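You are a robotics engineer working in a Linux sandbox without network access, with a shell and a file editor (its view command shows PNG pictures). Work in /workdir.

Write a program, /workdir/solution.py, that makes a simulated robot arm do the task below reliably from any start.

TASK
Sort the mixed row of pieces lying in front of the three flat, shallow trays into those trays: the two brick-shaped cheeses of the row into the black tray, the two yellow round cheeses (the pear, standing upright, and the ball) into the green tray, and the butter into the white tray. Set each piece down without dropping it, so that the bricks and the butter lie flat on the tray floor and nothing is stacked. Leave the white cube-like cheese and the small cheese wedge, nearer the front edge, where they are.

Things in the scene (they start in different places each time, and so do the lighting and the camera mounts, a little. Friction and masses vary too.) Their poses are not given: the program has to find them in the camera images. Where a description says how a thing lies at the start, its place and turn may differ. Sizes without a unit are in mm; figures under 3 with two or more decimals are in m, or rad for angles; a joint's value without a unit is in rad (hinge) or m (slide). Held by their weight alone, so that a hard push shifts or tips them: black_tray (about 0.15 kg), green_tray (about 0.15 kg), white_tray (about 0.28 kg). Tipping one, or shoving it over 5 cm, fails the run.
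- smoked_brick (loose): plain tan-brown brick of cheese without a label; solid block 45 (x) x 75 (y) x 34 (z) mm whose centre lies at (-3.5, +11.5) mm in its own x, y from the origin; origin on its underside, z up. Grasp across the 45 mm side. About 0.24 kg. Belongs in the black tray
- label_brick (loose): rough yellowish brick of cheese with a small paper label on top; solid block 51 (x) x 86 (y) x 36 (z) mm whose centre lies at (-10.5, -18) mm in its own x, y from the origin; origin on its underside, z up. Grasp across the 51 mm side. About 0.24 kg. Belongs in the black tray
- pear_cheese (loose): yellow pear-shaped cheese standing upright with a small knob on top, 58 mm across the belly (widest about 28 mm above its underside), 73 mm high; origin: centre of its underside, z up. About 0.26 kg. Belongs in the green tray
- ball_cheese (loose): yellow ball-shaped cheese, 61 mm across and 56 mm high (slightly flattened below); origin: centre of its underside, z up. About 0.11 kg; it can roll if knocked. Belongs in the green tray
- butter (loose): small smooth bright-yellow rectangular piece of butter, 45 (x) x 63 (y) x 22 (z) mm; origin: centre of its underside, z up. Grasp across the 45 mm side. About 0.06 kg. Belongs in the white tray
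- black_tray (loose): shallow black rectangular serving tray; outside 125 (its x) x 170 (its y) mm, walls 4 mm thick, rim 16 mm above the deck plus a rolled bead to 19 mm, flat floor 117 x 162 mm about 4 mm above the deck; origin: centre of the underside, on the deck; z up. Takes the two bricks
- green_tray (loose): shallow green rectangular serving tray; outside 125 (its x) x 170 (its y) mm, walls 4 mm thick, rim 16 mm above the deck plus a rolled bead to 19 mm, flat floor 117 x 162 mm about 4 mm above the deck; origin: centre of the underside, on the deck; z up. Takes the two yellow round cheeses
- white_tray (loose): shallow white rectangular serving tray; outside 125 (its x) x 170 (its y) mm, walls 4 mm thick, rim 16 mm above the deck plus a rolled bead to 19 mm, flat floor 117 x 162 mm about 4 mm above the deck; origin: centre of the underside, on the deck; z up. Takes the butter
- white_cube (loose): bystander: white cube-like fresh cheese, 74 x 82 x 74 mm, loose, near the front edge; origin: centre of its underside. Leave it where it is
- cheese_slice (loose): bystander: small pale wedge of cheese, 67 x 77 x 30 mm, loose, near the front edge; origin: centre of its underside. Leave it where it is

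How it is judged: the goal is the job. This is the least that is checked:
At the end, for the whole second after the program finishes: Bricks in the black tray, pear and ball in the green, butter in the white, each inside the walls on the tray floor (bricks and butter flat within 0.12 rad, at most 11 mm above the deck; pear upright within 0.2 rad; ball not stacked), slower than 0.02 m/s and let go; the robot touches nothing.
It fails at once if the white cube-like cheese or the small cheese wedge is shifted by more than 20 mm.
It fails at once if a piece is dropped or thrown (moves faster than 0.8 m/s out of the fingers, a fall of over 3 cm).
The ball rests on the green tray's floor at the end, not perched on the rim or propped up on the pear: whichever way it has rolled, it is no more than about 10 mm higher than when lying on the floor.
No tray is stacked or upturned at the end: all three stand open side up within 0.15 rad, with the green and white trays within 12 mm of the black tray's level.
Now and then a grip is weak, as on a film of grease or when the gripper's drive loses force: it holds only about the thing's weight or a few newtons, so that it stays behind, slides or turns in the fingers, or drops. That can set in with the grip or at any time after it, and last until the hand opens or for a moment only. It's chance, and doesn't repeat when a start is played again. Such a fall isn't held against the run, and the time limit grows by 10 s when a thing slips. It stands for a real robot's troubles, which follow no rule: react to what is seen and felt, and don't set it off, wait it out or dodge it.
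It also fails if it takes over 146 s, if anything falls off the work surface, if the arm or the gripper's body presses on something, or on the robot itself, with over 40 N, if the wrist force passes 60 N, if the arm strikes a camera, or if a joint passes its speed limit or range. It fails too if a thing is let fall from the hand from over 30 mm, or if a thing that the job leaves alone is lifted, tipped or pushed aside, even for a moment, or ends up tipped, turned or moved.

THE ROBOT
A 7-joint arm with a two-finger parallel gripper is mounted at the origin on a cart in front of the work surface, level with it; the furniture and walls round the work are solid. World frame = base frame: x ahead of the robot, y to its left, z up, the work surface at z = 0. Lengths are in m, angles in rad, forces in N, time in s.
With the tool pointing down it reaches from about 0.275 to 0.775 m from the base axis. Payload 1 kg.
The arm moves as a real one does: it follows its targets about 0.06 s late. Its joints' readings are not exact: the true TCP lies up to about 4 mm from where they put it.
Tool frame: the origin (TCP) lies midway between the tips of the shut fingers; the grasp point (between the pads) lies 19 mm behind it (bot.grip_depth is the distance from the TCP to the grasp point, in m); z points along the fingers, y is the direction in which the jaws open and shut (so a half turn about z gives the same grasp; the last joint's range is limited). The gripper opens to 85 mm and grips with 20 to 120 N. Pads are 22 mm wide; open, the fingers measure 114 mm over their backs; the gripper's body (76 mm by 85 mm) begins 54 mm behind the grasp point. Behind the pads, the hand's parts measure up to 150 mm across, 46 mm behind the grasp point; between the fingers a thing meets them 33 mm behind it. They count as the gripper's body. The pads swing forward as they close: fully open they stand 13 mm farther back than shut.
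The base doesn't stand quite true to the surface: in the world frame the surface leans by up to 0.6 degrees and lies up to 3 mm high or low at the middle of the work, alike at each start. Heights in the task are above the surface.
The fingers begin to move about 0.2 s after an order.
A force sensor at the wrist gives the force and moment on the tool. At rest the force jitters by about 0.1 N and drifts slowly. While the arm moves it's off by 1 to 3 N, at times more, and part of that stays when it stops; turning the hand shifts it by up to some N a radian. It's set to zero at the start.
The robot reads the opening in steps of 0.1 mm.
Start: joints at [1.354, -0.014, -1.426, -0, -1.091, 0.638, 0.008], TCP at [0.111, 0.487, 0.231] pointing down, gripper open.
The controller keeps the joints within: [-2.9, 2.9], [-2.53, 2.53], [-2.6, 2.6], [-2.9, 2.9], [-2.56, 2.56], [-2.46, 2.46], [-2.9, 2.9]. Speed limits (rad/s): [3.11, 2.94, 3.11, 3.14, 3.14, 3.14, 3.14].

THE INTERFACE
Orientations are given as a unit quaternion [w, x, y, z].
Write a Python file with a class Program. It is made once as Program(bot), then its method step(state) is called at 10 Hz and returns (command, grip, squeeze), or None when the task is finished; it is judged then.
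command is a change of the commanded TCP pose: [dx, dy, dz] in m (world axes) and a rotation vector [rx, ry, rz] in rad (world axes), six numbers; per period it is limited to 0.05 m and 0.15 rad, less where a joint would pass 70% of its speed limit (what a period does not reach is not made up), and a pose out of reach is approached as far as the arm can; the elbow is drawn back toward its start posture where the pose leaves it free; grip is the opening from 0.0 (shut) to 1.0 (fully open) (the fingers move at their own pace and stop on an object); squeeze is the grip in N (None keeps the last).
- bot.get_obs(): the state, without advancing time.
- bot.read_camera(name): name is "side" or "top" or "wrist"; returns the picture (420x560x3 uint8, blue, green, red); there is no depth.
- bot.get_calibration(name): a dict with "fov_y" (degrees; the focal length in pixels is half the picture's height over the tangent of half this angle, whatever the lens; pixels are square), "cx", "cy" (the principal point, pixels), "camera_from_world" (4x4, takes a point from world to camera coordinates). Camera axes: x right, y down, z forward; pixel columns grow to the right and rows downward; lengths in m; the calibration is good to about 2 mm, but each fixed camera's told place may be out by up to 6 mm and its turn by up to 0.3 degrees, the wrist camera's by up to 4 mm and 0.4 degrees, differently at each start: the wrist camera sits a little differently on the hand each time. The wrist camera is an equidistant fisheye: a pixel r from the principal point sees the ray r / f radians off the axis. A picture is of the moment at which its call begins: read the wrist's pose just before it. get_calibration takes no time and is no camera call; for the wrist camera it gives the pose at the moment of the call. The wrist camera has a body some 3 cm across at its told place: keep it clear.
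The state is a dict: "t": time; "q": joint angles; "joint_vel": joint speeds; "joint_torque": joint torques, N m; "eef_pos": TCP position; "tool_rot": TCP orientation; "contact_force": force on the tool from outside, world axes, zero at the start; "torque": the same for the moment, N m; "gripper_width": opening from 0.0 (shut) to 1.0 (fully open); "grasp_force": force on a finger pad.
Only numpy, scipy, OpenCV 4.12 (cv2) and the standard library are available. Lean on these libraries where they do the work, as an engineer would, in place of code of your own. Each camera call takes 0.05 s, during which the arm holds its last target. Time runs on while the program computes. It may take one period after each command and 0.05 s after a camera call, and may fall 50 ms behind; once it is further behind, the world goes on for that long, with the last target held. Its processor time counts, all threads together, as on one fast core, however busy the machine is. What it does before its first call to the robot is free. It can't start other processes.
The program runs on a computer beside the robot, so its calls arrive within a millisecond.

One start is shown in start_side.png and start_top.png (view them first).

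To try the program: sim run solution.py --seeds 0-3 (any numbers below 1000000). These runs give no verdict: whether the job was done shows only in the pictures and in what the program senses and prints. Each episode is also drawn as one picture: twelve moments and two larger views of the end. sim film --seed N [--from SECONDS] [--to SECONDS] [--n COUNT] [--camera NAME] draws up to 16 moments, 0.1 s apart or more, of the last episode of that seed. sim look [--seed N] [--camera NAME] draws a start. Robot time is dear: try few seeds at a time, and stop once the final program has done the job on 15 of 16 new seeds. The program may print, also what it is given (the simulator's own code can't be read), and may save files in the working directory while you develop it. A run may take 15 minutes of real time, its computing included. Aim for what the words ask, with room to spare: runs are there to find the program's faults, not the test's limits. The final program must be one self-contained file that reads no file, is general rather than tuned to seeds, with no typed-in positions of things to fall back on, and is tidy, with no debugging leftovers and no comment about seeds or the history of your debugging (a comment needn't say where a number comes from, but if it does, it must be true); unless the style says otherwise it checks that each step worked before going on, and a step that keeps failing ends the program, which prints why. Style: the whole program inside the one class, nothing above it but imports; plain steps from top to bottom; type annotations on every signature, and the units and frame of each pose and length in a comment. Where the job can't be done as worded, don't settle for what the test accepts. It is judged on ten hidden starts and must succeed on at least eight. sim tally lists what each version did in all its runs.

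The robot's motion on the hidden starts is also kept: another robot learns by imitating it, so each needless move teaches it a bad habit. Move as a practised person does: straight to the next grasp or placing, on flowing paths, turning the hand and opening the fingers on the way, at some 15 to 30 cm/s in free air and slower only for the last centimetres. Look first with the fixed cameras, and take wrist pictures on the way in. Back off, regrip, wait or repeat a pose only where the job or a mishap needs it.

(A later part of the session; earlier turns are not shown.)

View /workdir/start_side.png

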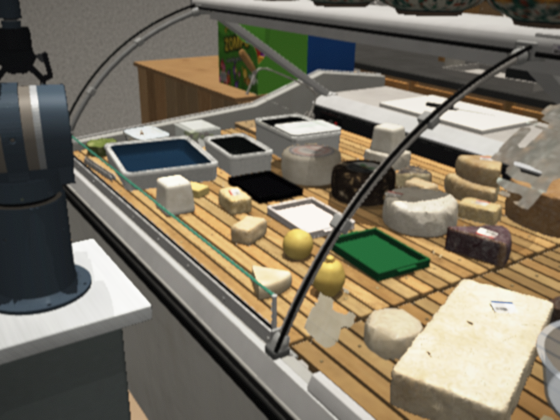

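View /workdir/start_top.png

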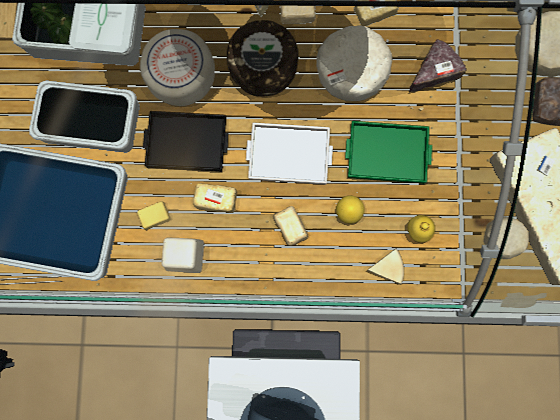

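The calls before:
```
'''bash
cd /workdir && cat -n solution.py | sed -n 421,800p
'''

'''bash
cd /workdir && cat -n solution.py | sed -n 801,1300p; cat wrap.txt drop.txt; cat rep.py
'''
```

```text
   421	        if name == "pear" and self.poses[name][2, 2] < .9:      # toppled: the camera should face its knob
   422	            yaws, pitches, rolls = (0,), range(30, 101, 5), (0,)
   423	        elif name in self.ROUND:
   424	            yaws, rolls = range(0, 360, 15), (0,)
   425	        options = list(product(yaws, pitches, rolls))
   426	        if yaws == (0,):        # from the other side it can at least be picked up and turned round
   427	            options.append((180, -np.degrees(np.arccos(self.poses[name][2, 2])), 0))
   428	        yaw, pitch, roll = np.radians(options).T
   429	        if name not in self.ROUND:
   430	            height = height + lift + .008 * np.abs(np.sin(pitch)) + .02 * np.abs(np.sin(roll))
   431	        else:
   432	            depth -= lift
   433	        pinch = np.c_[0 * yaw, 0 * yaw, height + 0 * yaw]
   434	        to_tcp = self.make_pose([0, 0, depth + self.pad_setback(self.girth(name, side))])
   435	        grips = self.make_pose(pinch, Rotation.from_euler("ZXY", np.c_[yaw, np.pi + 0 * roll, pitch])) @ to_tcp
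   436	        rolled = self.make_pose(pinch, Rotation.from_euler("ZXY", np.c_[yaw, np.pi + roll, pitch])) @ to_tcp
   437	        picks = self.to_stance(self.poses[name] @ rolled)
   438	        return grips, picks, 8 * np.abs(roll) + self.strain(picks)
   439	
   440	    def best_place(self, name: str, grips: np.ndarray, picks: np.ndarray, pick_cost: np.ndarray,
   441	                   width: float) -> tuple[int, np.ndarray, float, float]:
   442	        """Pairs grips with spots in the tray; returns the best grip's index, the stance, its cost and its room (m)."""
   443	        obstacles = self.obstacles(name)
   444	        spots, spot_cost = self.spot_options(name, obstacles)
   445	        grip, spot = (index.ravel() for index in np.meshgrid(np.argsort(pick_cost)[:60], np.arange(len(spots))))
   446	        places = self.to_stance(spots[spot] @ grips[grip])
   447	        cost = pick_cost[grip] + spot_cost[spot] + self.strain(places) + .8 * np.abs(places[:, 3] - picks[grip, 3])
   448	        order, best, best_cost, best_room = np.argsort(cost), 0, np.inf, 0.0
   449	        for first in range(0, min(len(order), 640), 80):
   450	            batch = order[first:first + 80]
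   451	            if cost[batch[0]] > best_cost:
   452	                break
   453	            room = self.room(places[batch], self.hand_spheres(width + .008), obstacles, .05)
   454	            total = cost[batch] + self.crowding(room).sum(axis=1)
   455	            if total.min() < best_cost:
   456	                best, best_cost, best_room = batch[total.argmin()], total.min(), room[total.argmin()].min()
   457	        reachable = self.strain(np.array([picks[grip[best]], places[best]])).max() < 100
   458	        return grip[best], places[best], best_cost, best_room if reachable else -1.0
   459	
   460	    def spot_options(self, name: str, obstacles: tuple) -> tuple[np.ndarray, np.ndarray]:
   461	        """Returns poses for the piece on its tray's floor, and their costs."""
   462	        tray, mate = self.poses[self.TRAY_OF[name]], self.MATE.get(name)
   463	        outline = self.surface(self.PARTS[name][0])
   464	        is_brick = name.endswith("brick")
   465	        spots = []      # (y in the tray's frame, yaw in the tray's frame, cost)
   466	        for yaw in np.radians(np.arange(0, 360, 90 if is_brick else 30)):
   467	            half = np.abs(outline[:, :2] @ [np.sin(yaw), np.cos(yaw)]).max()
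   468	            if mate is None:
   469	                spots += [(0.0, yaw, 0.0), (.025, yaw, .3)]
   470	            elif self.is_sorted(mate):
   471	                spots.append((np.mean(self.free_stretch(mate)), yaw, 0.0))
   472	            elif half < .035:       # at one end, leaving the rest for its mate
   473	                end = self.FLOOR_HALF[1] - half - (.020 if is_brick else .013)
   474	                spots += [(end, yaw, 0.0), (-end, yaw, 0.0)]
   475	        leans = [0.0] if name in self.ROUND else np.radians([0, 4, 8, 12])
   476	        y, yaw, cost, lean = np.array([(*spot, lean) for spot in spots for lean in leans]).T
   477	        poses = tray @ self.make_pose(np.c_[0 * y, y, self.FLOOR + 0 * y], Rotation.from_euler("z", yaw))
   478	        poses[:, :3, :3] = Rotation.from_euler("x", -lean).as_matrix() @ poses[:, :3, :3]
   479	        poses[:, 2, 3] = self.deck(poses[:, :2, 3]) + self.FLOOR + outline[:, 2].min()
   480	        poses[:, 2, 3] -= (poses[:, 2, :3] @ outline.T).min(axis=1)
   481	        cost = cost + 12 * lean
   482	        if name == "pear" and self.poses[name][2, 2] < .9:
   483	            # If it cannot be stood up in one go: lay it on the deck before a tray, pointing a handier way.
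   484	            fronts = [self.on_deck(self.poses[other][:2, 3] - (ahead, 0), 0)[:3, 3] for other in self.TRAYS for ahead in (.13, .16)]
   485	            lying = [self.pear_pose(front + [0, 0, self.GRIP[name][0]], np.array([0, way, 0]))
   486	                     for front in fronts for way in (-1, 1) if way * front[1] < .08]
   487	            poses, cost = np.concatenate([poses, lying]), np.r_[cost, [14.0] * len(lying)]
   488	        spheres = self.piece_spheres(name, np.eye(4))
   489	        gaps = self.gaps(self.apply(poses, spheres[:, :3]), spheres[:, 3], obstacles)
   490	        return poses, cost + self.crowding(gaps - .002).sum(axis=1)
   491	
   492	    def start_route(self, goal: np.ndarray, spheres: np.ndarray, name: str, hover: float,
   493	                    way_in: np.ndarray) -> SimpleNamespace:
   494	        """Starts a rise, a traverse and a descent along `way_in` to the stance `goal`, blended into one arc.
   495	
   496	        The arc is at least `hover` (m) above the goal, and higher or bowed away from the side rail
   497	        where `spheres` need the room. Returns the descent's stroke.
   498	        """
   499	        start = self.destination()
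   500	        obstacles, best = self.obstacles(name), None
   501	        if np.linalg.norm((goal - start)[:2]) < .008 and np.linalg.norm((goal - start)[3:]) < .15:      # already above it
   502	            hover = min(hover, max(start[2] - goal[2], 0.0))
   503	        for extra, bow in product((0, .02, .04, .07), (0, .05, .10)):
   504	            if bow and min(start[1], goal[1]) > -.2:
   505	                continue
   506	            drop = hover + extra
   507	            across = goal + drop * way_in - start
   508	            rise = max(across[2], 0.0)
   509	            across[2] -= rise
   510	            rise_time = self.stroke_time(rise)
   511	            across_time = max(self.stroke_time(np.linalg.norm(across[:3]) + 1.5 * bow),
   512	                              1.5 * np.linalg.norm(across[3:]) / self.TURN_RATE)
   513	            is_low = self.stance[2] < self.deck(self.stance) + .06
   514	            wait = .5 * rise_time if is_low and not self.strokes else 0.0
   515	            strokes = [self.stroke(rise * self.UP, rise_time),
   516	                       self.stroke(across, across_time, wait),
   517	                       self.stroke([0, bow, 0, 0, 0, 0], across_time / 2, wait),
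   518	                       self.stroke([0, -bow, 0, 0, 0, 0], across_time / 2, wait + across_time / 2),
   519	                       self.stroke(-drop * way_in, self.stroke_time(drop) + .25, max(wait + across_time - .4, 0.0))]
   520	            times = np.linspace(0, wait + across_time, 24)
   521	            path = self.stance + sum(np.outer(self.ease((times - s.delay) / s.duration) - self.ease(-s.delay / s.duration),
   522	                                              s.change) for s in self.strokes + strokes)
   523	            room = self.room(path, spheres, obstacles)
   524	            from_ends = np.minimum(np.linalg.norm(path[:, :2] - start[:2], axis=1),
   525	                                   np.linalg.norm(path[:, :2] - goal[:2], axis=1))
   526	            wanted = np.minimum(np.minimum(room[0], room[-1]) + .3 * from_ends[:, None], .014)
   527	            shortfall = max((wanted - room).max(), .002)
   528	            cost = 20 * shortfall + extra + .5 * bow
   529	            if best is None or cost < best[0]:
   530	                best = (cost, strokes)
   531	            if shortfall <= .002:
   532	                break
   533	        self.strokes += best[1]
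   534	        return best[1][-1]
   535	
   536	    def way_in(self, stance: np.ndarray) -> np.ndarray:
   537	        """The change of stance per metre of rise along which the jaws slide clear of what is between them."""
   538	        jaws = self.to_pose(stance)[:3, 1]
   539	        way = np.eye(3)[2] - jaws[2] * jaws
   540	        return np.r_[way / way[2], 0, 0, 0]
   541	
   542	    @staticmethod
   543	    def crowding(room: np.ndarray) -> np.ndarray:
   544	        """The cost of having only `room` (m) to spare."""
   545	        return 150 * np.maximum(.012 - room, 0) + 600 * np.maximum(.004 - room, 0)
   546	
   547	    def strain(self, stances: np.ndarray) -> np.ndarray:
   548	        """The cost of leaning the hand, prohibitive where the arm's reach or its last joint would run out."""
   549	        hands = self.to_pose(stances)
   550	        wrist = hands[:, :3, 3] - self.WRIST * hands[:, :3, 2]
   551	        reach = np.hypot(wrist[:, 0], wrist[:, 1])
   552	        twist = np.abs(stances[:, 3] - np.arctan2(wrist[:, 1], wrist[:, 0]))
   553	        inward = np.hypot(stances[:, 0], stances[:, 1]) - reach
   554	        return 1.6 * np.hypot(stances[:, 4], stances[:, 5]) + 100 * ((twist > 2.55) | (reach < .3) | (reach > .76) | (inward > .22))
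   555	
   556	    def room(self, stances: np.ndarray, spheres: np.ndarray, obstacles: tuple, hover: float = 0.0) -> np.ndarray:
   557	        """The gaps (m) that the hand and wrist leave, for each stance (rows) and obstacle (columns; the deck is last).
   558	
   559	        `spheres` are (x, y, z, radius) in the tool frame. With `hover` (m), the wrist is also tried
   560	        that much higher.
   561	        """
   562	        hands = self.to_pose(stances)
   563	        up = -hands[:, :3, 2]
   564	        wrist = hands[:, :3, 3] + self.WRIST * up
   565	        outward = wrist * [1, 1, 0] / np.linalg.norm(wrist[:, :2], axis=1, keepdims=True)
   566	        left = np.cross(up, outward)
   567	        left /= np.linalg.norm(left, axis=1, keepdims=True)
   568	        link = .88 * up - .48 * np.cross(left, up)
   569	        housings = np.stack([wrist, wrist - .045 * left, wrist - .09 * left,
   570	                             wrist + .065 * link - .025 * left, wrist + .13 * link - .03 * left], axis=1)
   571	        centres = np.concatenate([self.apply(hands, spheres[:, :3]), housings], axis=1)
   572	        radii = np.r_[spheres[:, 3], [.05] * 5]
   573	        if hover:
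   574	            high = np.r_[spheres[:, 2] < -.1, [True] * 5]
   575	            centres = np.concatenate([centres, centres[:, high] + [0, 0, hover]], axis=1)
   576	            radii = np.r_[radii, radii[high]]
   577	        over_deck = (centres[..., 2] - radii - self.deck(centres)).min(axis=1) + .006     # fingertips may come close
   578	        return np.c_[self.gaps(centres, radii, obstacles), over_deck]
   579	
   580	    @staticmethod
   581	    def gaps(centres: np.ndarray, radii: np.ndarray, obstacles: tuple) -> np.ndarray:
   582	        """The gaps (m, up to 0.03) between each set of spheres (rows; centres in m, world) and each obstacle (columns)."""
   583	        points, radii = centres.reshape(-1, 3).astype(np.float32), np.tile(radii, len(centres))
   584	        gaps = np.full((len(obstacles[1]), len(points)), .03, np.float32)
   585	        for row, frame, part in zip(gaps, *obstacles):
   586	            bounds = np.abs(frame[:3, :3]) @ part[3:6] + part[6] + .03
   587	            near = np.flatnonzero(np.abs(points[:, 2] - frame[2, 3]) < bounds[2] + radii)
   588	            near = near[np.abs(points[near, 1] - frame[1, 3]) < bounds[1] + radii[near]]
   589	            outside = np.abs((points[near] - frame[:3, 3]) @ frame[:3, :3]) - part[3:6]
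   590	            gap = np.linalg.norm(np.maximum(outside, 0), axis=1) + np.minimum(outside.max(axis=1), 0)
   591	            row[near] = gap - part[6] - radii[near]
   592	        return gaps.reshape(len(gaps), len(centres), -1).min(axis=2).T
   593	
   594	    def obstacles(self, but: str) -> tuple[list[np.ndarray], np.ndarray]:
   595	        """The poses of the centres, and the parts, of all that the hand must miss."""
   596	        found = [(self.make_pose(centre, Rotation.from_euler("z", yaw)), (0, 0, 0, *half, 0))
   597	                 for centre, half, yaw in self.FURNITURE]
   598	        for (x0, z0), (x1, z1) in zip(self.RAIL_XZ, self.RAIL_XZ[1:]):
   599	            slope = Rotation.from_euler("y", -np.arctan2(z1 - z0, x1 - x0))
   600	            found.append((self.make_pose([(x0 + x1) / 2, self.RAIL_Y, (z0 + z1) / 2], slope),
   601	                          (0, 0, 0, np.hypot(x1 - x0, z1 - z0) / 2, 0, 0, self.RAIL_RADIUS)))
   602	        for name, pose in self.poses.items():
   603	            if name != but:
   604	                margin = {"white_cube": .003, "wedge": .012}.get(name, 0.0)
   605	                parts = self.PARTS[name][1:] if name in self.TRAYS else self.PARTS[name]
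   606	                found += [(pose @ self.make_pose(part[:3]), (*part[:6], part[6] + margin)) for part in parts]
   607	        return [frame for frame, _ in found], np.array([part for _, part in found])
   608	
   609	    def hand_spheres(self, opening: float) -> np.ndarray:
   610	        """Spheres (x, y, z, radius; m, tool frame) that fill out the hand at `opening` (m)."""
   611	        pad, tip = opening / 2, -self.pad_setback(opening)
   612	        finger = [(x, pad + .005, tip - .005, .005) for x in (-.007, .007)]
   613	        finger += [(x, pad + .007, tip - z, .0075) for x in (-.005, .005) for z in (.013, .026)]
   614	        finger += [(0, pad + .012, tip - .043, .014), (0, .050 + .14 * opening, -.070, .014),
   615	                   (.018, .022, -.093, .021), (-.018, .022, -.093, .021)]
   616	        body = [(0, 0, -.125, .045), (.078, .012, -.143, .022)] + [(0, 0, -z, .03) for z in (.18, .215, .25)]
   617	        return np.array(finger + [(x, -y, z, r) for x, y, z, r in finger] + body)
   618	
   619	    def piece_spheres(self, name: str, held: np.ndarray) -> np.ndarray:
   620	        """Spheres (m, tool frame) along the underside of a piece whose pose in the tool frame is `held`."""
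   621	        _, _, z, half_x, half_y, half_z, radius = self.PARTS[name][0]
   622	        across, along = (np.unique(np.linspace(-half, half, count)) for half, count in ((half_x, 3), (half_y, 5)))
   623	        centres = self.apply(held, np.array(list(product(across, along, [z - half_z]))))
   624	        return np.c_[centres, np.full(len(centres), radius)]
   625	
   626	    def pad_setback(self, opening: float) -> float:
   627	        """How far (m) the fingertips stand behind the TCP at `opening` (m)."""
   628	        return .013 * (opening / self.FULL_OPENING) ** 2.7
   629	
   630	    # ------------------------------------------------------------------ moving
   631	
   632	    @staticmethod
   633	    def stroke(change: Iterable[float], duration: float, delay: float = 0.0) -> SimpleNamespace:
   634	        """A smooth change of stance that takes `duration` (s) and begins in `delay` (s)."""
   635	        return SimpleNamespace(change=np.array(change, float), duration=duration, delay=delay)
   636	
   637	    def add_stroke(self, change: Iterable[float], duration: float) -> None:
   638	        self.strokes.append(self.stroke(change, duration))
   639	
   640	    def shift_aim(self, stance: np.ndarray, expected: np.ndarray, seen: np.ndarray) -> np.ndarray:
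   641	        """Bends the move to `stance` for a thing seen off its expected pose; returns the new stance."""
   642	        aim = self.to_stance(seen @ np.linalg.inv(expected) @ self.to_pose(stance))
   643	        self.add_stroke(aim - stance, .3)
   644	        return aim
   645	
   646	    def brake(self) -> None:
   647	        """Replaces the moves under way by a stop within 0.2 s, and at once in height."""
   648	        velocity = self.velocity * (1 - self.UP)
   649	        self.strokes = [self.stroke(velocity * .4 / 1.5, .4, -.2)] if np.abs(velocity).max() > .04 else []
   650	
   651	    def destination(self) -> np.ndarray:
   652	        """The stance at which the moves under way will end."""
   653	        return self.stance + sum(stroke.change * (1 - self.ease(-stroke.delay / stroke.duration)) for stroke in self.strokes)
   654	
   655	    def time_left(self) -> float:
   656	        return max((stroke.delay + stroke.duration for stroke in self.strokes), default=0.0)
   657	
   658	    def stroke_time(self, distance: float) -> float:
   659	        """The time (s) for a stroke over `distance` (m)."""
   660	        return max(1.5 * distance / self.SPEED, 2.6 * np.sqrt(distance), self.PERIOD)
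   661	
   662	    @staticmethod
   663	    def ease(progress: np.ndarray) -> np.ndarray:
   664	        progress = np.clip(progress, 0, 1)
   665	        return progress ** 2 * (3 - 2 * progress)
   666	
   667	    def advance(self) -> np.ndarray:
   668	        """Moves the strokes on by one period and returns the command for it."""
   669	        change = np.zeros(6)
   670	        for stroke in self.strokes:
   671	            done = self.ease(-stroke.delay / stroke.duration)
   672	            stroke.delay -= self.PERIOD
   673	            change += stroke.change * (self.ease(-stroke.delay / stroke.duration) - done)
   674	        self.strokes = [stroke for stroke in self.strokes if stroke.delay + stroke.duration > 1e-6]
   675	        before, after = self.to_pose(self.stance), self.to_pose(self.stance + change)
   676	        self.stance, self.velocity = self.stance + change, change / self.PERIOD
   677	        return np.r_[after[:3, 3] - before[:3, 3], Rotation.from_matrix(after[:3, :3] @ before[:3, :3].T).as_rotvec()]
   678	
   679	    def follow(self, until: Callable[[], bool] = lambda: False) -> Generator:
   680	        """Runs the strokes to their end; returns True as soon as `until` holds."""
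   681	        while not until():
   682	            if not self.strokes:
   683	                return False
   684	            yield self.advance()
   685	            if np.linalg.norm(self.state["eef_pos"] - self.stance[:3]) > .035:
   686	                raise RuntimeError("the arm is blocked")
   687	        return True
   688	
   689	    def width(self) -> float:
   690	        """The measured opening, m."""
   691	        return self.state["gripper_width"] * self.FULL_OPENING
   692	
   693	    def push(self) -> float:
   694	        """The upward force on the tool, N."""
   695	        return self.state["contact_force"][2]
   696	
   697	    def hand_pose(self) -> np.ndarray:
   698	        return self.make_pose(self.state["eef_pos"], Rotation.from_quat(self.state["tool_rot"], scalar_first=True))
   699	
   700	    # ------------------------------------------------------------------ seeing
   701	
   702	    def look(self, camera: str) -> SimpleNamespace:
   703	        """Takes a picture and notes the camera's pose and lens."""
   704	        self.state = self.bot.get_obs()
   705	        lens = self.bot.get_calibration(camera)
   706	        picture = self.bot.read_camera(camera)
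   707	        from_world = np.array(lens["camera_from_world"], float)
   708	        if camera == "wrist":
   709	            from_world[:3, 3] -= self.camera_shift
   710	        return SimpleNamespace(picture=picture, from_world=from_world, eye=np.linalg.inv(from_world)[:3, 3],
   711	                               focal=len(picture) / 2 / np.tan(np.radians(lens["fov_y"]) / 2),
   712	                               centre=np.array([lens["cx"], lens["cy"]]), is_wrist=camera == "wrist",
   713	                               hand=self.hand_pose(), opening=self.width())
   714	
   715	    def project(self, view: SimpleNamespace, points: np.ndarray) -> np.ndarray:
   716	        """The pixels (column, row) at which world points (m) appear."""
   717	        local = self.apply(view.from_world, points)
   718	        off_axis = np.hypot(local[:, 0], local[:, 1]) + 1e-9
   719	        scale = np.arctan2(off_axis, local[:, 2]) / off_axis if view.is_wrist else 1 / local[:, 2]
   720	        return view.centre + view.focal * scale[:, None] * local[:, :2]
   721	
   722	    def calibrate_wrist_camera(self) -> None:
   723	        """Finds how the wrist camera sits from the open fingertips, grey against the tan floor."""
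   724	        view = self.look("wrist")
   725	        warmth = cv2.medianBlur(cv2.subtract(view.picture[..., 2], view.picture[..., 0]), 3)
   726	        # m, tool frame: the far corners of the left and right tips, and the near corner of the left.
   727	        corners = self.apply(view.hand, np.array([(-.011, -.043, -.015), (-.011, .043, -.015), (.0095, -.043, -.015)]))
   728	        left, right, near = np.round(self.project(view, corners)).astype(int)
   729	        tan = warmth > np.median(warmth[left[1] - 8:left[1] + 8, left[0] + 14:left[0] + 24]) / 2
   730	        seen = np.array([left[0] + 14.5 - np.median(tan[left[1] - 6:left[1] + 4, left[0] - 15:left[0] + 15].sum(axis=1)),
   731	                         right[0] - 14.5 + np.median(tan[right[1] - 6:right[1] + 4, right[0] - 14:right[0] + 16].sum(axis=1)),
   732	                         near[1] - 15.5 + np.argmax((~tan[near[1] - 15:near[1] + 15, near[0] - 20:near[0] + 10]).sum(axis=1) > 5)])
   733	
   734	        def predicted(shift: np.ndarray) -> np.ndarray:
   735	            return self.project(view, corners - shift @ view.from_world[:3, :3])[[0, 1, 2], [0, 0, 1]]
   736	
   737	        slopes = np.array([predicted(.001 * axis) - predicted(np.zeros(3)) for axis in np.eye(3)]).T / .001
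   738	        shift = np.linalg.solve(slopes, seen - predicted(np.zeros(3)))
   739	        if np.linalg.norm(shift) < .008:
   740	            self.camera_shift = shift
   741	
   742	    def resample(self, view: SimpleNamespace, area: Iterable[float], z: float, cell: float) -> np.ndarray:
   743	        """Maps the picture onto the level plane at height `z` over `area` (x0, x1, y0, y1; m, world).
   744	
   745	        Rows run along x and columns along y, `cell` (m) apart; what the picture misses is zero.
   746	        """
   747	        x0, x1, y0, y1 = area
   748	        x, y = np.meshgrid(np.arange(x0, x1, cell), np.arange(y0, y1, cell), indexing="ij")
   749	        pixels = self.project(view, np.c_[x.ravel(), y.ravel(), np.full(x.size, z)])
   750	        return cv2.remap(np.maximum(view.picture, 1), pixels.reshape(*x.shape, 2).astype(np.float32), None, cv2.INTER_LINEAR)
   751	
   752	    def rectify(self, view: SimpleNamespace, area: Iterable[float], z: float, cell: float) -> SimpleNamespace:
   753	        """Returns a patch of the picture, laid out as by `resample`, with its colours and what is in view.
   754	
   755	        Colours are log ratios relative to the deck's wood, which shadows leave alone; a median
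   756	        filter wipes out the gaps between the slats.
   757	        """
   758	        if view.is_wrist not in self.wood:
   759	            ratios = self.colour_ratios(self.resample(view, self.DECK_AREA, 0.0, .005), view.is_wrist)[..., :2]
   760	            self.wood[view.is_wrist] = np.median(ratios[np.all(np.abs(ratios - (-.28, -.68)) < (.14, .3), axis=2)], axis=0)
   761	        colour = self.resample(view, area, z, cell)
   762	        gain, offset = np.float32([160, 100, 40]), np.float32([128, 160, 0])
   763	        coded = np.clip(self.colour_ratios(colour, view.is_wrist) * gain + offset, 0, 255).astype(np.uint8)
   764	        ratios = (cv2.medianBlur(coded, 2 * round(.005 / cell) + 1) + .5 - offset) / gain - [*self.wood[view.is_wrist], 0]
   765	        patch = SimpleNamespace(view=view, corner=np.array(area)[[0, 2]], z=z, cell=cell, colour=colour.astype(np.float32),
   766	                                greener=ratios[..., 0], bluer=ratios[..., 1], light=ratios[..., 2],
   767	                                visible=colour.any(axis=2))
   768	        if view.is_wrist:
   769	            hand = [(x, y, z, 0, 0, 0, r + .002) for x, y, z, r in self.hand_spheres(view.opening) if z > -.1]
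   770	            drab = ((patch.bluer > .4) & (patch.light < np.log(150))) | (patch.light < np.log(45))
   771	            patch.visible &= (self.silhouette(patch, hand, view.hand) & cv2.dilate(drab.astype(np.uint8), np.ones((5, 5)))) == 0
   772	        return patch
   773	
   774	    @staticmethod
   775	    def colour_ratios(picture: np.ndarray, soft_highlights: bool) -> np.ndarray:
   776	        """Per pixel: log(green / red), log(blue / green) and log(brightness)."""
   777	        levels = np.arange(256, dtype=np.float32)
   778	        if soft_highlights:     # undo the wrist camera's roll-off
   779	            levels[205:] = 204 - 51 * np.log(np.maximum(255.5 - levels[205:], 1) / 51)
   780	        blue, green, red = np.log(levels + 3)[picture].transpose(2, 0, 1)
   781	        return np.dstack([green - red, blue - green, np.maximum(red, green)])
   782	
   783	    def silhouette(self, patch: SimpleNamespace, parts: list, pose: np.ndarray) -> np.ndarray:
   784	        """The mask that the parts of a thing at `pose` cover in the patch."""
   785	        mask, eye = np.zeros(patch.visible.shape, np.uint8), patch.view.eye
   786	        for part in parts:
   787	            rays = self.apply(pose, self.surface(part)) - eye
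   788	            on_plane = eye[:2] + rays[:, :2] * (patch.z - eye[2]) / np.minimum(rays[:, 2:], -.01)
   789	            cells = np.round((on_plane - patch.corner)[:, ::-1] / patch.cell * 16).astype(np.int32)
   790	            cv2.fillConvexPoly(mask, cv2.convexHull(cells), 1, shift=4)
   791	        return mask
   792	
   793	    def hide(self, patch: SimpleNamespace, name: str, pose: np.ndarray) -> None:
   794	        """Leaves the thing at `pose`, and a rim of 5 mm around it, out of the patch."""
   795	        size = 2 * round(.005 / patch.cell) + 1
   796	        patch.visible &= cv2.dilate(self.silhouette(patch, self.PARTS[name], pose), np.ones((size, size))) == 0
   797	
   798	    @staticmethod
   799	    def looks_like(name: str, patch: SimpleNamespace) -> np.ndarray:
   800	        """The mask of the cells that have the thing's colour."""
```

```text
   801	        greener, bluer, lit = patch.greener, patch.bluer, patch.light > np.log(82)
   802	        if name == "green_tray":
   803	            return (greener > .45) & (bluer < .55)
   804	        if name == "black_tray":
   805	            return ((bluer > .2) & ~lit) | (patch.light < np.log(62))
   806	        if name in ("white_tray", "white_cube"):
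   807	            return (bluer > .36) & lit
   808	        if name in ("pear", "ball"):
   809	            return (bluer < -.17) & (greener < .45)
   810	        if name == "butter":
   811	            return (np.abs(bluer + .04) < .17) & (greener > (.055 if patch.view.is_wrist else .08)) & (greener < .45)
   812	        palest = .36 if patch.view.is_wrist else .6
   813	        return (bluer > (.09 if name == "label_brick" else .14)) & (bluer < palest) & (greener > .02) & (greener < .45) & (patch.light > np.log(55))
   814	
   815	    def match(self, patch: SimpleNamespace, evidence: np.ndarray, name: str, poses: list[np.ndarray],
   816	              travel: float) -> np.ndarray:
   817	        """Slides each pose by up to `travel` (m) to cover the most evidence, and returns the best.
   818	
   819	        Where the evidence leaves a choice, it stays near the first pose.
   820	        """
   821	        best, best_score, pad = poses[0], -np.inf, round(travel / patch.cell)
   822	        padded = cv2.copyMakeBorder((evidence * patch.visible).astype(np.float32), *[pad] * 4, cv2.BORDER_CONSTANT)
   823	        straying = .1 * np.square(np.mgrid[-pad:pad + 1, -pad:pad + 1]).sum(axis=0)
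   824	        for rank, pose in enumerate(poses):
   825	            mask = self.silhouette(patch, self.PARTS[name], pose)
   826	            column, row, columns, rows = cv2.boundingRect(mask)
   827	            if not rows:
   828	                continue
   829	            window = padded[row:row + rows + 2 * pad, column:column + columns + 2 * pad]
   830	            template = mask[row:row + rows, column:column + columns].astype(np.float32)
   831	            scores = cv2.GaussianBlur(cv2.matchTemplate(window, template, cv2.TM_CCORR), (0, 0), 1.0) - straying - 2 * (rank > 0)
   832	            _, score, _, (j, i) = cv2.minMaxLoc(scores)
   833	            if score > best_score:
   834	                around = np.pad(scores, 1, "edge")[i:i + 3, j:j + 3]
   835	                fine = [(line[2] - line[0]) / max(4 * line[1] - 2 * line[0] - 2 * line[2], 1e-6)
   836	                        for line in (around[:, 1], around[1])]
   837	                best, best_score = self.make_pose([*((np.array([i, j]) - pad + fine) * patch.cell), 0]) @ pose, score
   838	        return best
   839	
   840	    def search(self, name: str, patch: SimpleNamespace, bonus: np.ndarray | float = 0.0) -> tuple[np.ndarray, float]:
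   841	        """Looks for the thing all over the patch by its colour and outline; returns its pose and a score."""
   842	        yaws = [0] if name in self.ROUND else range(-12, 13, 6) if name in self.TRAYS else range(0, 180, 15)
   843	        _, _, _, half_x, half_y, _, radius = self.PARTS[name][0]
   844	        evidence = ((2 * self.looks_like(name, patch) - 1 + bonus) * patch.visible).astype(np.float32)
   845	        span = round((np.hypot(half_x, half_y) + radius + .01) / patch.cell)
   846	        x, y = np.mgrid[-span:span + 1, -span:span + 1] * patch.cell
   847	        best, best_score = None, -np.inf
   848	        for yaw in np.radians(yaws):
   849	            local = np.abs([x * np.cos(yaw) + y * np.sin(yaw), y * np.cos(yaw) - x * np.sin(yaw)])
   850	            gap = np.hypot(np.maximum(local[0] - half_x, 0), np.maximum(local[1] - half_y, 0)) - radius
   851	            inside, band = gap <= 0, (gap > .003) & (gap < .01)
   852	            kernel = (inside / inside.sum() - .5 * band / band.sum()).astype(np.float32)
   853	            _, score, _, (j, i) = cv2.minMaxLoc(cv2.filter2D(evidence, -1, kernel, borderType=cv2.BORDER_CONSTANT))
   854	            if score > best_score:
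   855	                best, best_score = self.on_deck(patch.corner + np.array([i, j]) * patch.cell, yaw), score
   856	        return best, best_score
   857	
   858	    def fit(self, name: str, pose: np.ndarray, view: SimpleNamespace, any_way: bool = False) -> tuple[np.ndarray, float]:
   859	        """Fits the thing's outline to the picture near `pose`; returns the pose and a score up to 1.
   860	
   861	        The colours of the thing and of its surroundings are learned from the picture itself. The
   862	        score is NaN if too little of the thing is in view to tell. With `any_way`, its turn about
   863	        the vertical is taken as unknown.
   864	        """
   865	        part = self.PARTS[name][0]
   866	        x, y, z = centre = self.middle(name, pose)
   867	        if np.linalg.norm((centre - view.eye)[:2]) > 1.5 * (view.eye - centre)[2]:
   868	            return pose, np.nan
   869	        span = np.hypot(part[3], part[4]) + part[6] + .045
   870	        patch = self.rectify(view, (x - span, x + span, y - span, y + span), z, span / 72)
   871	        for piece in self.TRAY_OF.keys() & self.poses.keys() - {name}:
   872	            is_nearer = np.linalg.norm(self.middle(piece) - view.eye) < np.linalg.norm(centre - view.eye)
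   873	            if name in self.TRAYS or (is_nearer and name in self.ROUND and piece in self.ROUND):
   874	                self.hide(patch, piece, self.poses[piece])
   875	        shape = (24, 32, 10)
   876	        bins = np.ravel_multi_index([((patch.greener + .2) / .03).astype(int), ((patch.bluer + .9) / .06).astype(int),
   877	                                     ((patch.light - 3) / .3).astype(int)], shape, mode="clip")
   878	        turns = [(0, -4, 4, -8, 8), (0, -1, 1, -2, 2, -3, 3)]       # degrees, per round
   879	        if any_way:
   880	            turns = [range(0, 360 if name == "pear" else 180, 12), (0, -4, 4, -8, 8), turns[1]]
   881	        elif name in self.ROUND:
   882	            turns = [(0,), (0,)]
   883	        for band, travel, angles in zip((.008, .003, .003), (.018, .005, .005), turns):
   884	            mask = self.silhouette(patch, self.PARTS[name], pose)
   885	            depth = (cv2.distanceTransform(mask, cv2.DIST_L2, 3) - cv2.distanceTransform(1 - mask, cv2.DIST_L2, 3)) * patch.cell
   886	            inside, outside = patch.visible & (depth > band), patch.visible & (depth < -band) & (depth > -band - .018)
   887	            border = (depth < 0) & (depth > -.008)
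   888	            if not (inside.any() and outside.any()) or patch.visible[border].mean() < .25:
   889	                return pose, np.nan
   890	            own, other = (gaussian_filter(np.bincount(bins[cells], minlength=np.prod(shape)).reshape(shape) / cells.sum(),
   891	                                          (.8, .8, 1.2), mode="nearest").ravel()[bins] for cells in (inside, outside))
   892	            evidence = (own - other) / (own + other + 1e-4)
   893	            pose = self.match(patch, evidence, name, [self.turned(name, pose, angle) for angle in np.radians(angles)], travel)
   894	        contrast = (evidence[inside].mean() - evidence[outside].mean()) / 2
   895	        return pose, float(contrast * min(1.0, self.looks_like(name, patch)[inside].mean() / .2))
   896	
   897	    def measure(self, name: str, view: SimpleNamespace) -> bool | None:
   898	        """Updates the thing's pose from a wrist picture; returns whether it was there, None if out of view."""
   899	        pose, score = self.fit(name, self.poses[name], view)
   900	        if np.isnan(score):
   901	            return None
   902	        if score < self.GOOD_FIT:
   903	            return False
   904	        if name == "pear" and pose[2, 2] > .9 and not self.stands_upright(pose, view):
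   905	            return False
   906	        if name not in self.seen_close:     # the top camera's error is shared by what it alone has seen
   907	            shift = self.make_pose(pose[:3, 3] - self.poses[name][:3, 3])
   908	            for other in self.poses.keys() - self.seen_close:
   909	                self.poses[other] = shift @ self.poses[other]
   910	            self.seen_close.add(name)
   911	        self.poses[name] = pose
   912	        return True
   913	
   914	    def relocate(self, name: str, view: SimpleNamespace) -> bool:
   915	        """Searches the picture for a piece that is no longer where it was; returns whether it was found."""
   916	        patch = self.rectify(view, np.add(self.DECK_AREA, (-.01, .06, -.06, .03)), .028, .003)
   917	        for other in self.poses.keys() - {name, *self.TRAYS}:
   918	            self.hide(patch, other, self.poses[other])
   919	        pose, score = self.search(name, patch)
   920	        if score < .5:
   921	            return False
   922	        for any_way in (name in self.BLOCKS, False):
   923	            pose, score = self.fit(name, self.settle(name, pose), view, any_way)
   924	        if name == "pear" and view.is_wrist and not self.stands_upright(pose, view):
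   925	            pose, score = self.fit(name, self.pear_pose(pose[:3, 3] + [0, 0, self.GRIP[name][0]], np.eye(3)[0]), view, True)
   926	            axis = self.pear_axis(pose, view)
   927	            if axis is not None and axis @ pose[:3, 2] > .7:
   928	                pose = self.pear_pose(self.middle(name, pose), axis)
   929	        if not score > self.GOOD_FIT:
   930	            return False
   931	        self.poses[name] = pose
   932	        self.seen_close.add(name)
   933	        return True
   934	
   935	    def pear_axis(self, pose: np.ndarray, view: SimpleNamespace) -> np.ndarray | None:
   936	        """The direction (world) in which the pear's knob points, from its dark tie; None if that does not show."""
   937	        centre = self.middle("pear", pose)
   938	        sight = view.eye - centre
   939	        axes = self.spread_directions(6000)
   940	        axes = axes[axes @ sight > .35 * np.linalg.norm(sight)]
   941	        first = np.cross(axes, sight)
   942	        first /= np.linalg.norm(first, axis=1, keepdims=True)
   943	        angles = np.linspace(0, 2 * np.pi, 20, endpoint=False)[:, None, None]
   944	        ties = centre + self.TIE[0] * axes + self.TIE[1] * (np.cos(angles) * first + np.sin(angles) * np.cross(axes, first))
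   945	        ratios = self.colour_ratios(cv2.GaussianBlur(view.picture, (0, 0), .8), True)
   946	        yellow = ((ratios[..., 1] < self.wood[True][1] - .17) & (ratios[..., 0] < .1)).astype(np.uint8)
   947	        on_pear = cv2.erode(cv2.morphologyEx(yellow, cv2.MORPH_CLOSE, np.ones((5, 5))), np.ones((3, 3)))
   948	        lines = cv2.morphologyEx(ratios[..., 0] + ratios[..., 2], cv2.MORPH_BLACKHAT, np.ones((9, 9)))
   949	        lines = cv2.GaussianBlur(np.minimum(lines, .2) * on_pear, (0, 0), 1.2)
   950	        scores = map_coordinates(lines, self.project(view, ties.reshape(-1, 3)).T[::-1], order=1).reshape(20, -1).mean(axis=0)
   951	        return axes[scores.argmax()] if scores.max() > .065 else None
   952	
   953	    def stands_upright(self, pose: np.ndarray, view: SimpleNamespace) -> bool:
   954	        axis = self.pear_axis(pose, view)
   955	        return axis is not None and axis[2] > np.cos(.35)
   956	
   957	    def survey(self) -> None:
   958	        """Finds the trays, the pieces and the bystanders in the top camera's picture."""
   959	        view = self.look("top")
   960	        patch = self.rectify(view, self.DECK_AREA, .025, .002)
   961	        red_print = patch.colour[..., 2] > 1.9 * patch.colour[..., 1] + 10
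   962	        near_label = cv2.dilate(red_print.astype(np.uint8), np.ones((9, 9)))
   963	
   964	        def find(name: str, bonus: np.ndarray | float = 0.0) -> np.ndarray:
   965	            pose, score = self.search(name, patch, bonus)
   966	            if score < .4:
   967	                raise RuntimeError(f"{name} is not to be seen from the top camera")
   968	            self.hide(patch, name, pose)
   969	            return pose
   970	
   971	        for name in (*self.TRAYS, "ball", "pear", "butter", "white_cube"):
   972	            self.poses[name] = find(name)
   973	        self.poses["label_brick"] = find("label_brick", 2.0 * near_label)
   974	        # Two pale things are left; the wedge is the one nearer the front edge.
   975	        unclaimed = patch.visible.copy()
   976	        self.poses["wedge"] = min(find("wedge"), find("wedge"), key=lambda pose: pose[0, 3])
   977	        patch.visible = unclaimed
   978	        self.hide(patch, "wedge", self.poses["wedge"])
   979	        self.poses["smoked_brick"] = find("smoked_brick")
   980	        if self.knob_contrast(self.poses["ball"], view) > self.knob_contrast(self.poses["pear"], view):
   981	            self.poses["ball"], self.poses["pear"] = self.poses["pear"], self.poses["ball"]
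   982	        for name in (*self.TRAYS, *self.TRAY_OF, "white_cube"):
   983	            self.poses[name], _ = self.fit(name, self.poses[name], view, name in self.BLOCKS)
   984	
   985	    def knob_contrast(self, pose: np.ndarray, view: SimpleNamespace) -> float:
   986	        """How clearly the dark tie round the pear's knob shows on a round cheese at `pose`."""
   987	        x, y = pose[:2, 3]
   988	        patch = self.rectify(view, (x - .017, x + .017, y - .017, y + .017), pose[2, 3] + .055, .001)
   989	        lines = cv2.morphologyEx(np.log(patch.colour[..., 1] + 3), cv2.MORPH_BLACKHAT, np.ones((7, 7)))
   990	        return float(lines[3:-3, 3:-3].mean())
   991	
   992	    # ------------------------------------------------------------------ geometry
   993	
   994	    @staticmethod
   995	    def deck(position: np.ndarray) -> np.ndarray:
   996	        """The deck's height (m, world) under positions (m, world); the base stands slightly askew."""
   997	        return .003 + .004 * position[..., 1]
   998	
   999	    def on_deck(self, xy: np.ndarray, yaw: float) -> np.ndarray:
  1000	        return self.make_pose([*xy, self.deck(xy)], Rotation.from_euler("z", yaw))
  1001	
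  1002	    def settle(self, name: str, pose: np.ndarray) -> np.ndarray:
  1003	        """The pose in which a piece at `pose` rests on the deck, a tray's floor, a rim or another piece."""
  1004	        _, _, height, half_x, half_y, _, radius = self.PARTS[name][0]
  1005	        centre = self.middle(name, pose)
  1006	        level = self.on_deck(centre[:2], np.arctan2(-pose[0, 1], pose[1, 1]))
  1007	        x, y = (grid.ravel() for grid in np.meshgrid(*(np.linspace(-1, 1, 21) * (half + radius - .004) for half in (half_x, half_y))))
  1008	        points, support = self.apply(level, np.c_[x, y, 0 * x]), np.zeros(len(x))
  1009	        for other in self.poses.keys() - {name}:
  1010	            local = self.apply(np.linalg.inv(self.poses[other]), points)
  1011	            for part in np.array(self.PARTS[other]):
  1012	                outside = np.linalg.norm(np.maximum(np.abs(local[:, :2] - part[:2]) - part[3:5], 0), axis=1)
  1013	                covered = outside <= part[6] * (other in self.TRAYS) / 2
  1014	                support[covered] = np.maximum(support[covered], self.poses[other][2, 3] + part[2] + part[5] + part[6] - level[2, 3])
  1015	        if name in self.ROUND:
  1016	            sag = radius - np.sqrt(np.maximum(radius ** 2 - x ** 2 - y ** 2, 0))
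  1017	            level[2, 3] += max((support - sag)[np.hypot(x, y) < radius - .004].max(), 0)
  1018	            if name == "pear" and pose[2, 2] < .9:
  1019	                return self.pear_pose(level[:3, 3] + [0, 0, height], pose[:3, 2])
  1020	            return level
  1021	        # The underside is the plane that clears every support and is lowest at the centre.
  1022	        lift, slope_x, slope_y = linprog([1, 0, 0], -np.c_[1 + 0 * x, x, y], -support, bounds=[(0, None), (-.7, .7), (-.7, .7)]).x
  1023	        tilted = level @ self.make_pose([0, 0, lift], Rotation.from_rotvec([np.arctan(slope_y), -np.arctan(slope_x), 0]))
  1024	        tilted[:2, 3] -= height * tilted[:2, 2]
  1025	        return tilted
  1026	
  1027	    def pear_pose(self, centre: np.ndarray, axis: np.ndarray) -> np.ndarray:
  1028	        """The pear's pose from its belly's centre (m, world) and its knob's direction; its y axis is level."""
  1029	        rotation = Rotation.from_euler("ZY", [np.arctan2(axis[1], axis[0]), np.arccos(np.clip(axis[2], -1, 1))])
  1030	        return self.make_pose(centre - self.PARTS["pear"][0][2] * axis, rotation)
  1031	
  1032	    def middle(self, name: str, pose: np.ndarray | None = None) -> np.ndarray:
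  1033	        """The middle (m, world) of the thing's main part, at `pose` or else where it is believed to be."""
  1034	        return self.apply(self.poses[name] if pose is None else pose, np.array([self.PARTS[name][0][:3]]))[0]
  1035	
  1036	    def girth(self, name: str, side: int = 0) -> float:
  1037	        """The piece's size (m) along its own axis `side`."""
  1038	        return 2 * (self.PARTS[name][0][3 + side] + self.PARTS[name][0][6])
  1039	
  1040	    @staticmethod
  1041	    def spread_directions(count: int) -> np.ndarray:
  1042	        """Unit vectors spread evenly over the sphere."""
  1043	        rise, angle = 1 - (2 * np.arange(count) + 1) / count, np.pi * (3 - np.sqrt(5)) * np.arange(count)
  1044	        return np.c_[np.sqrt(1 - rise ** 2) * np.cos(angle), np.sqrt(1 - rise ** 2) * np.sin(angle), rise]
  1045	
  1046	    def surface(self, part: Iterable[float]) -> np.ndarray:
  1047	        """Points (m, in the part's parent frame) whose convex hull is the part."""
  1048	        part = np.asarray(part)
  1049	        return part[:3] + np.sign(self.directions) * part[3:6] + part[6] * self.directions
  1050	
  1051	    @staticmethod
  1052	    def make_pose(position: Iterable, rotation: Rotation | None = None) -> np.ndarray:
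  1053	        position = np.asarray(position, float)
  1054	        pose = np.tile(np.eye(4), (*position.shape[:-1], 1, 1))
  1055	        pose[..., :3, 3] = position
  1056	        if rotation is not None:
  1057	            pose[..., :3, :3] = rotation.as_matrix()
  1058	        return pose
  1059	
  1060	    @staticmethod
  1061	    def apply(pose: np.ndarray, points: np.ndarray) -> np.ndarray:
  1062	        return points @ np.swapaxes(pose[..., :3, :3], -1, -2) + pose[..., None, :3, 3]
  1063	
  1064	    def turned(self, name: str, pose: np.ndarray, angle: float) -> np.ndarray:
  1065	        """The thing's pose turned by `angle` (rad) about the vertical through its middle."""
  1066	        middle = self.middle(name, pose)
  1067	        return self.make_pose(middle, Rotation.from_euler("z", angle)) @ self.make_pose(-middle) @ pose
  1068	
  1069	    def to_pose(self, stance: np.ndarray) -> np.ndarray:
  1070	        tilt = Rotation.from_rotvec(stance[..., [4, 5, 3]] * [1, 1, 0])
  1071	        yaw = Rotation.from_rotvec(stance[..., [4, 5, 3]] * [0, 0, 1])
  1072	        return self.make_pose(stance[..., :3], tilt * yaw * Rotation.from_euler("x", np.pi))
  1073	
  1074	    @staticmethod
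  1075	    def to_stance(pose: np.ndarray) -> np.ndarray:
  1076	        upright = Rotation.from_matrix(pose[..., :3, :3]) * Rotation.from_euler("x", np.pi)
  1077	        quaternion = upright.as_quat(canonical=True)
  1078	        yaw = 2 * np.arctan2(quaternion[..., 2:3], quaternion[..., 3:])
  1079	        tilt = (upright * Rotation.from_rotvec(yaw * [0, 0, -1])).as_rotvec()
  1080	        return np.concatenate([pose[..., :3, 3], yaw, tilt[..., :2]], axis=-1)


import pickle, time, os
Base = Program
class Program(Base):
    def __init__(s, bot):
        super().__init__(bot); s.L=[]; s.V=[]; s.F=[]; s.ph=''; s.E=[]
    def step(s, st):
        t0=time.process_time()
        try: r=super().step(st)
        except Exception:
            s.dump(); raise
        s.L.append(dict(st=st,stance=s.stance.copy(),ph=s.ph,cpu=time.process_time()-t0,op=s.opening))
        if r is None: s.dump()
        elif np.linalg.norm(st['contact_force'])>35 or (s.ph.startswith('recover') and len(s.L)%10==0): s.dump(False)
        return r
    def dump(s,end=True):
        fin={c:s.bot.read_camera(c) if end else s.V[0].picture for c in ('top','side','wrist')}
        tag='%08d'%(abs(hash(tuple(np.round(s.V[0].eye,5))))%10**8)
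        pickle.dump(dict(L=s.L,V=s.V,F=s.F,E=s.E,fin=fin,poses=s.poses),open('/workdir/d/r%s.pkl'%tag,'wb'))
    def look(s,c):
        v=super().look(c); v.t=s.state['t']; v.ph=s.ph; v.poses=dict(s.poses); len(s.V) or print('tag','%08d'%(abs(hash(tuple(np.round(v.eye,5))))%10**8)); s.V.append(v); return v
    def fit(s,n,pose,v,*a,**k):
        r=super().fit(n,pose,v,*a,**k); s.F.append((n,pose,[i for i,x in enumerate(s.V) if x is v][0],r,s.ph)); return r
for _m in ('reach','grasp','carry','set_down','recover'):
    def _w(m):
        def f(s,n,*a):
            s.ph=m+' '+n; s.E.append((s.state['t'],m,n,a)); return (yield from getattr(Base,m)(s,n,*a))
        return f
    setattr(Program,_m,_w(_m))
B2=Program
class Program(B2):
    def step(s,st):
        if not hasattr(s,'todo'): s.todo=None; s.op=0
        r=super().step(st)
        if r is None: return r
        if s.todo is None:
            g=np.random.default_rng(int(abs(s.V[0].eye.sum())*1e6)+SALT)
            s.todo={n:g.uniform(.15,.95) for n in WHO(g)}; print('drops',s.todo)
        if s.ph.startswith('carry'):
            n=s.ph.split()[1]; plan=s.E[-1][3][0]
            f=np.linalg.norm(s.stance[:2]+.25*s.velocity[:2]-plan.pick[:2])/np.linalg.norm(plan.place[:2]-plan.pick[:2])
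            if n in s.todo and f>s.todo[n]: del s.todo[n]; s.op=2; s.w=plan.width+.006; print('%.1f forced drop'%st['t'],n)
        if s.op: s.op-=1; return r[0],s.w/.085,r[2]
        return r
from off import *
import os
def ld(tag): return pickle.load(open(f'd/r{tag}.pkl','rb'))
def table(r,t0,t1):
    for l in r['L']:
        st=l['st']
        if t0<=st['t']<=t1: print('%.2f'%st['t'],l['ph'][:14].ljust(14),(st['eef_pos']*1e3).round(1),(l['stance'][:3]*1e3).round(1),'F',st['contact_force'].round(1),'M',st['torque'].round(2),'w %.1f gf %.1f cpu %.3f'%(st['gripper_width']*85,st['grasp_force'],l['cpu']))
def sheet(r,out='m.png',cols=5,k=.6,sel=None):
    p=Program(None); ims=[]
    for i,v in enumerate(r['V']):
        fs=[f for f in r['F'] if f[2]==i]
        if not fs or (sel and not sel(v)): continue
        p.poses={}
        for f in sorted(fs,key=lambda f:f[3][1]): p.poses[f[0]]=f[3][0]
        im=draw(p,v); f=fs[-1]
        cv2.putText(im,'%.1f %s %.2f'%(v.t,v.ph,f[3][1]),(5,410),0,.8,(0,255,255),2); ims.append(im)
    ims+=[r['fin']['top'],r['fin']['side']]
    while len(ims)%cols: ims.append(0*ims[0])
    cv2.imwrite(out,cv2.resize(np.vstack([np.hstack(ims[i:i+cols]) for i in range(0,len(ims),cols)]),None,fx=k,fy=k,interpolation=cv2.INTER_AREA))
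def fits(r):
    for n,p0,i,(p1,sc),ph in r['F']:
        if r['V'][i].is_wrist: print('%.1f'%r['V'][i].t,ph[:9],n,((p1-p0)[:3,3]*1e3).round(1),'%.1f'%np.degrees(np.arctan2(*(p1@p0.T*0+p1@np.linalg.inv(p0))[[1,0],0])),'%.2f'%sc)
if __name__=='__main__':
    r=ld(sys.argv[1]); sheet(r); fits(r)
    if len(sys.argv)>2: table(r,float(sys.argv[2]),float(sys.argv[3]))
def finals(tags,out='m.png'):
    ims=[]
    for t in tags:
        r=ld(t); a=cv2.resize(r['fin']['top'][90:300,100:480],(532,294),interpolation=cv2.INTER_CUBIC); cv2.putText(a,t,(5,285),0,.7,(0,0,255),2)
        ims.append(np.hstack([a,cv2.resize(r['fin']['side'][140:320,140:440],(490,294),interpolation=cv2.INTER_CUBIC)]))
    if len(ims)%2: ims.append(0*ims[0])
    cv2.imwrite(out,np.vstack([np.hstack(ims[i:i+2]) for i in range(0,len(ims),2)]))
```

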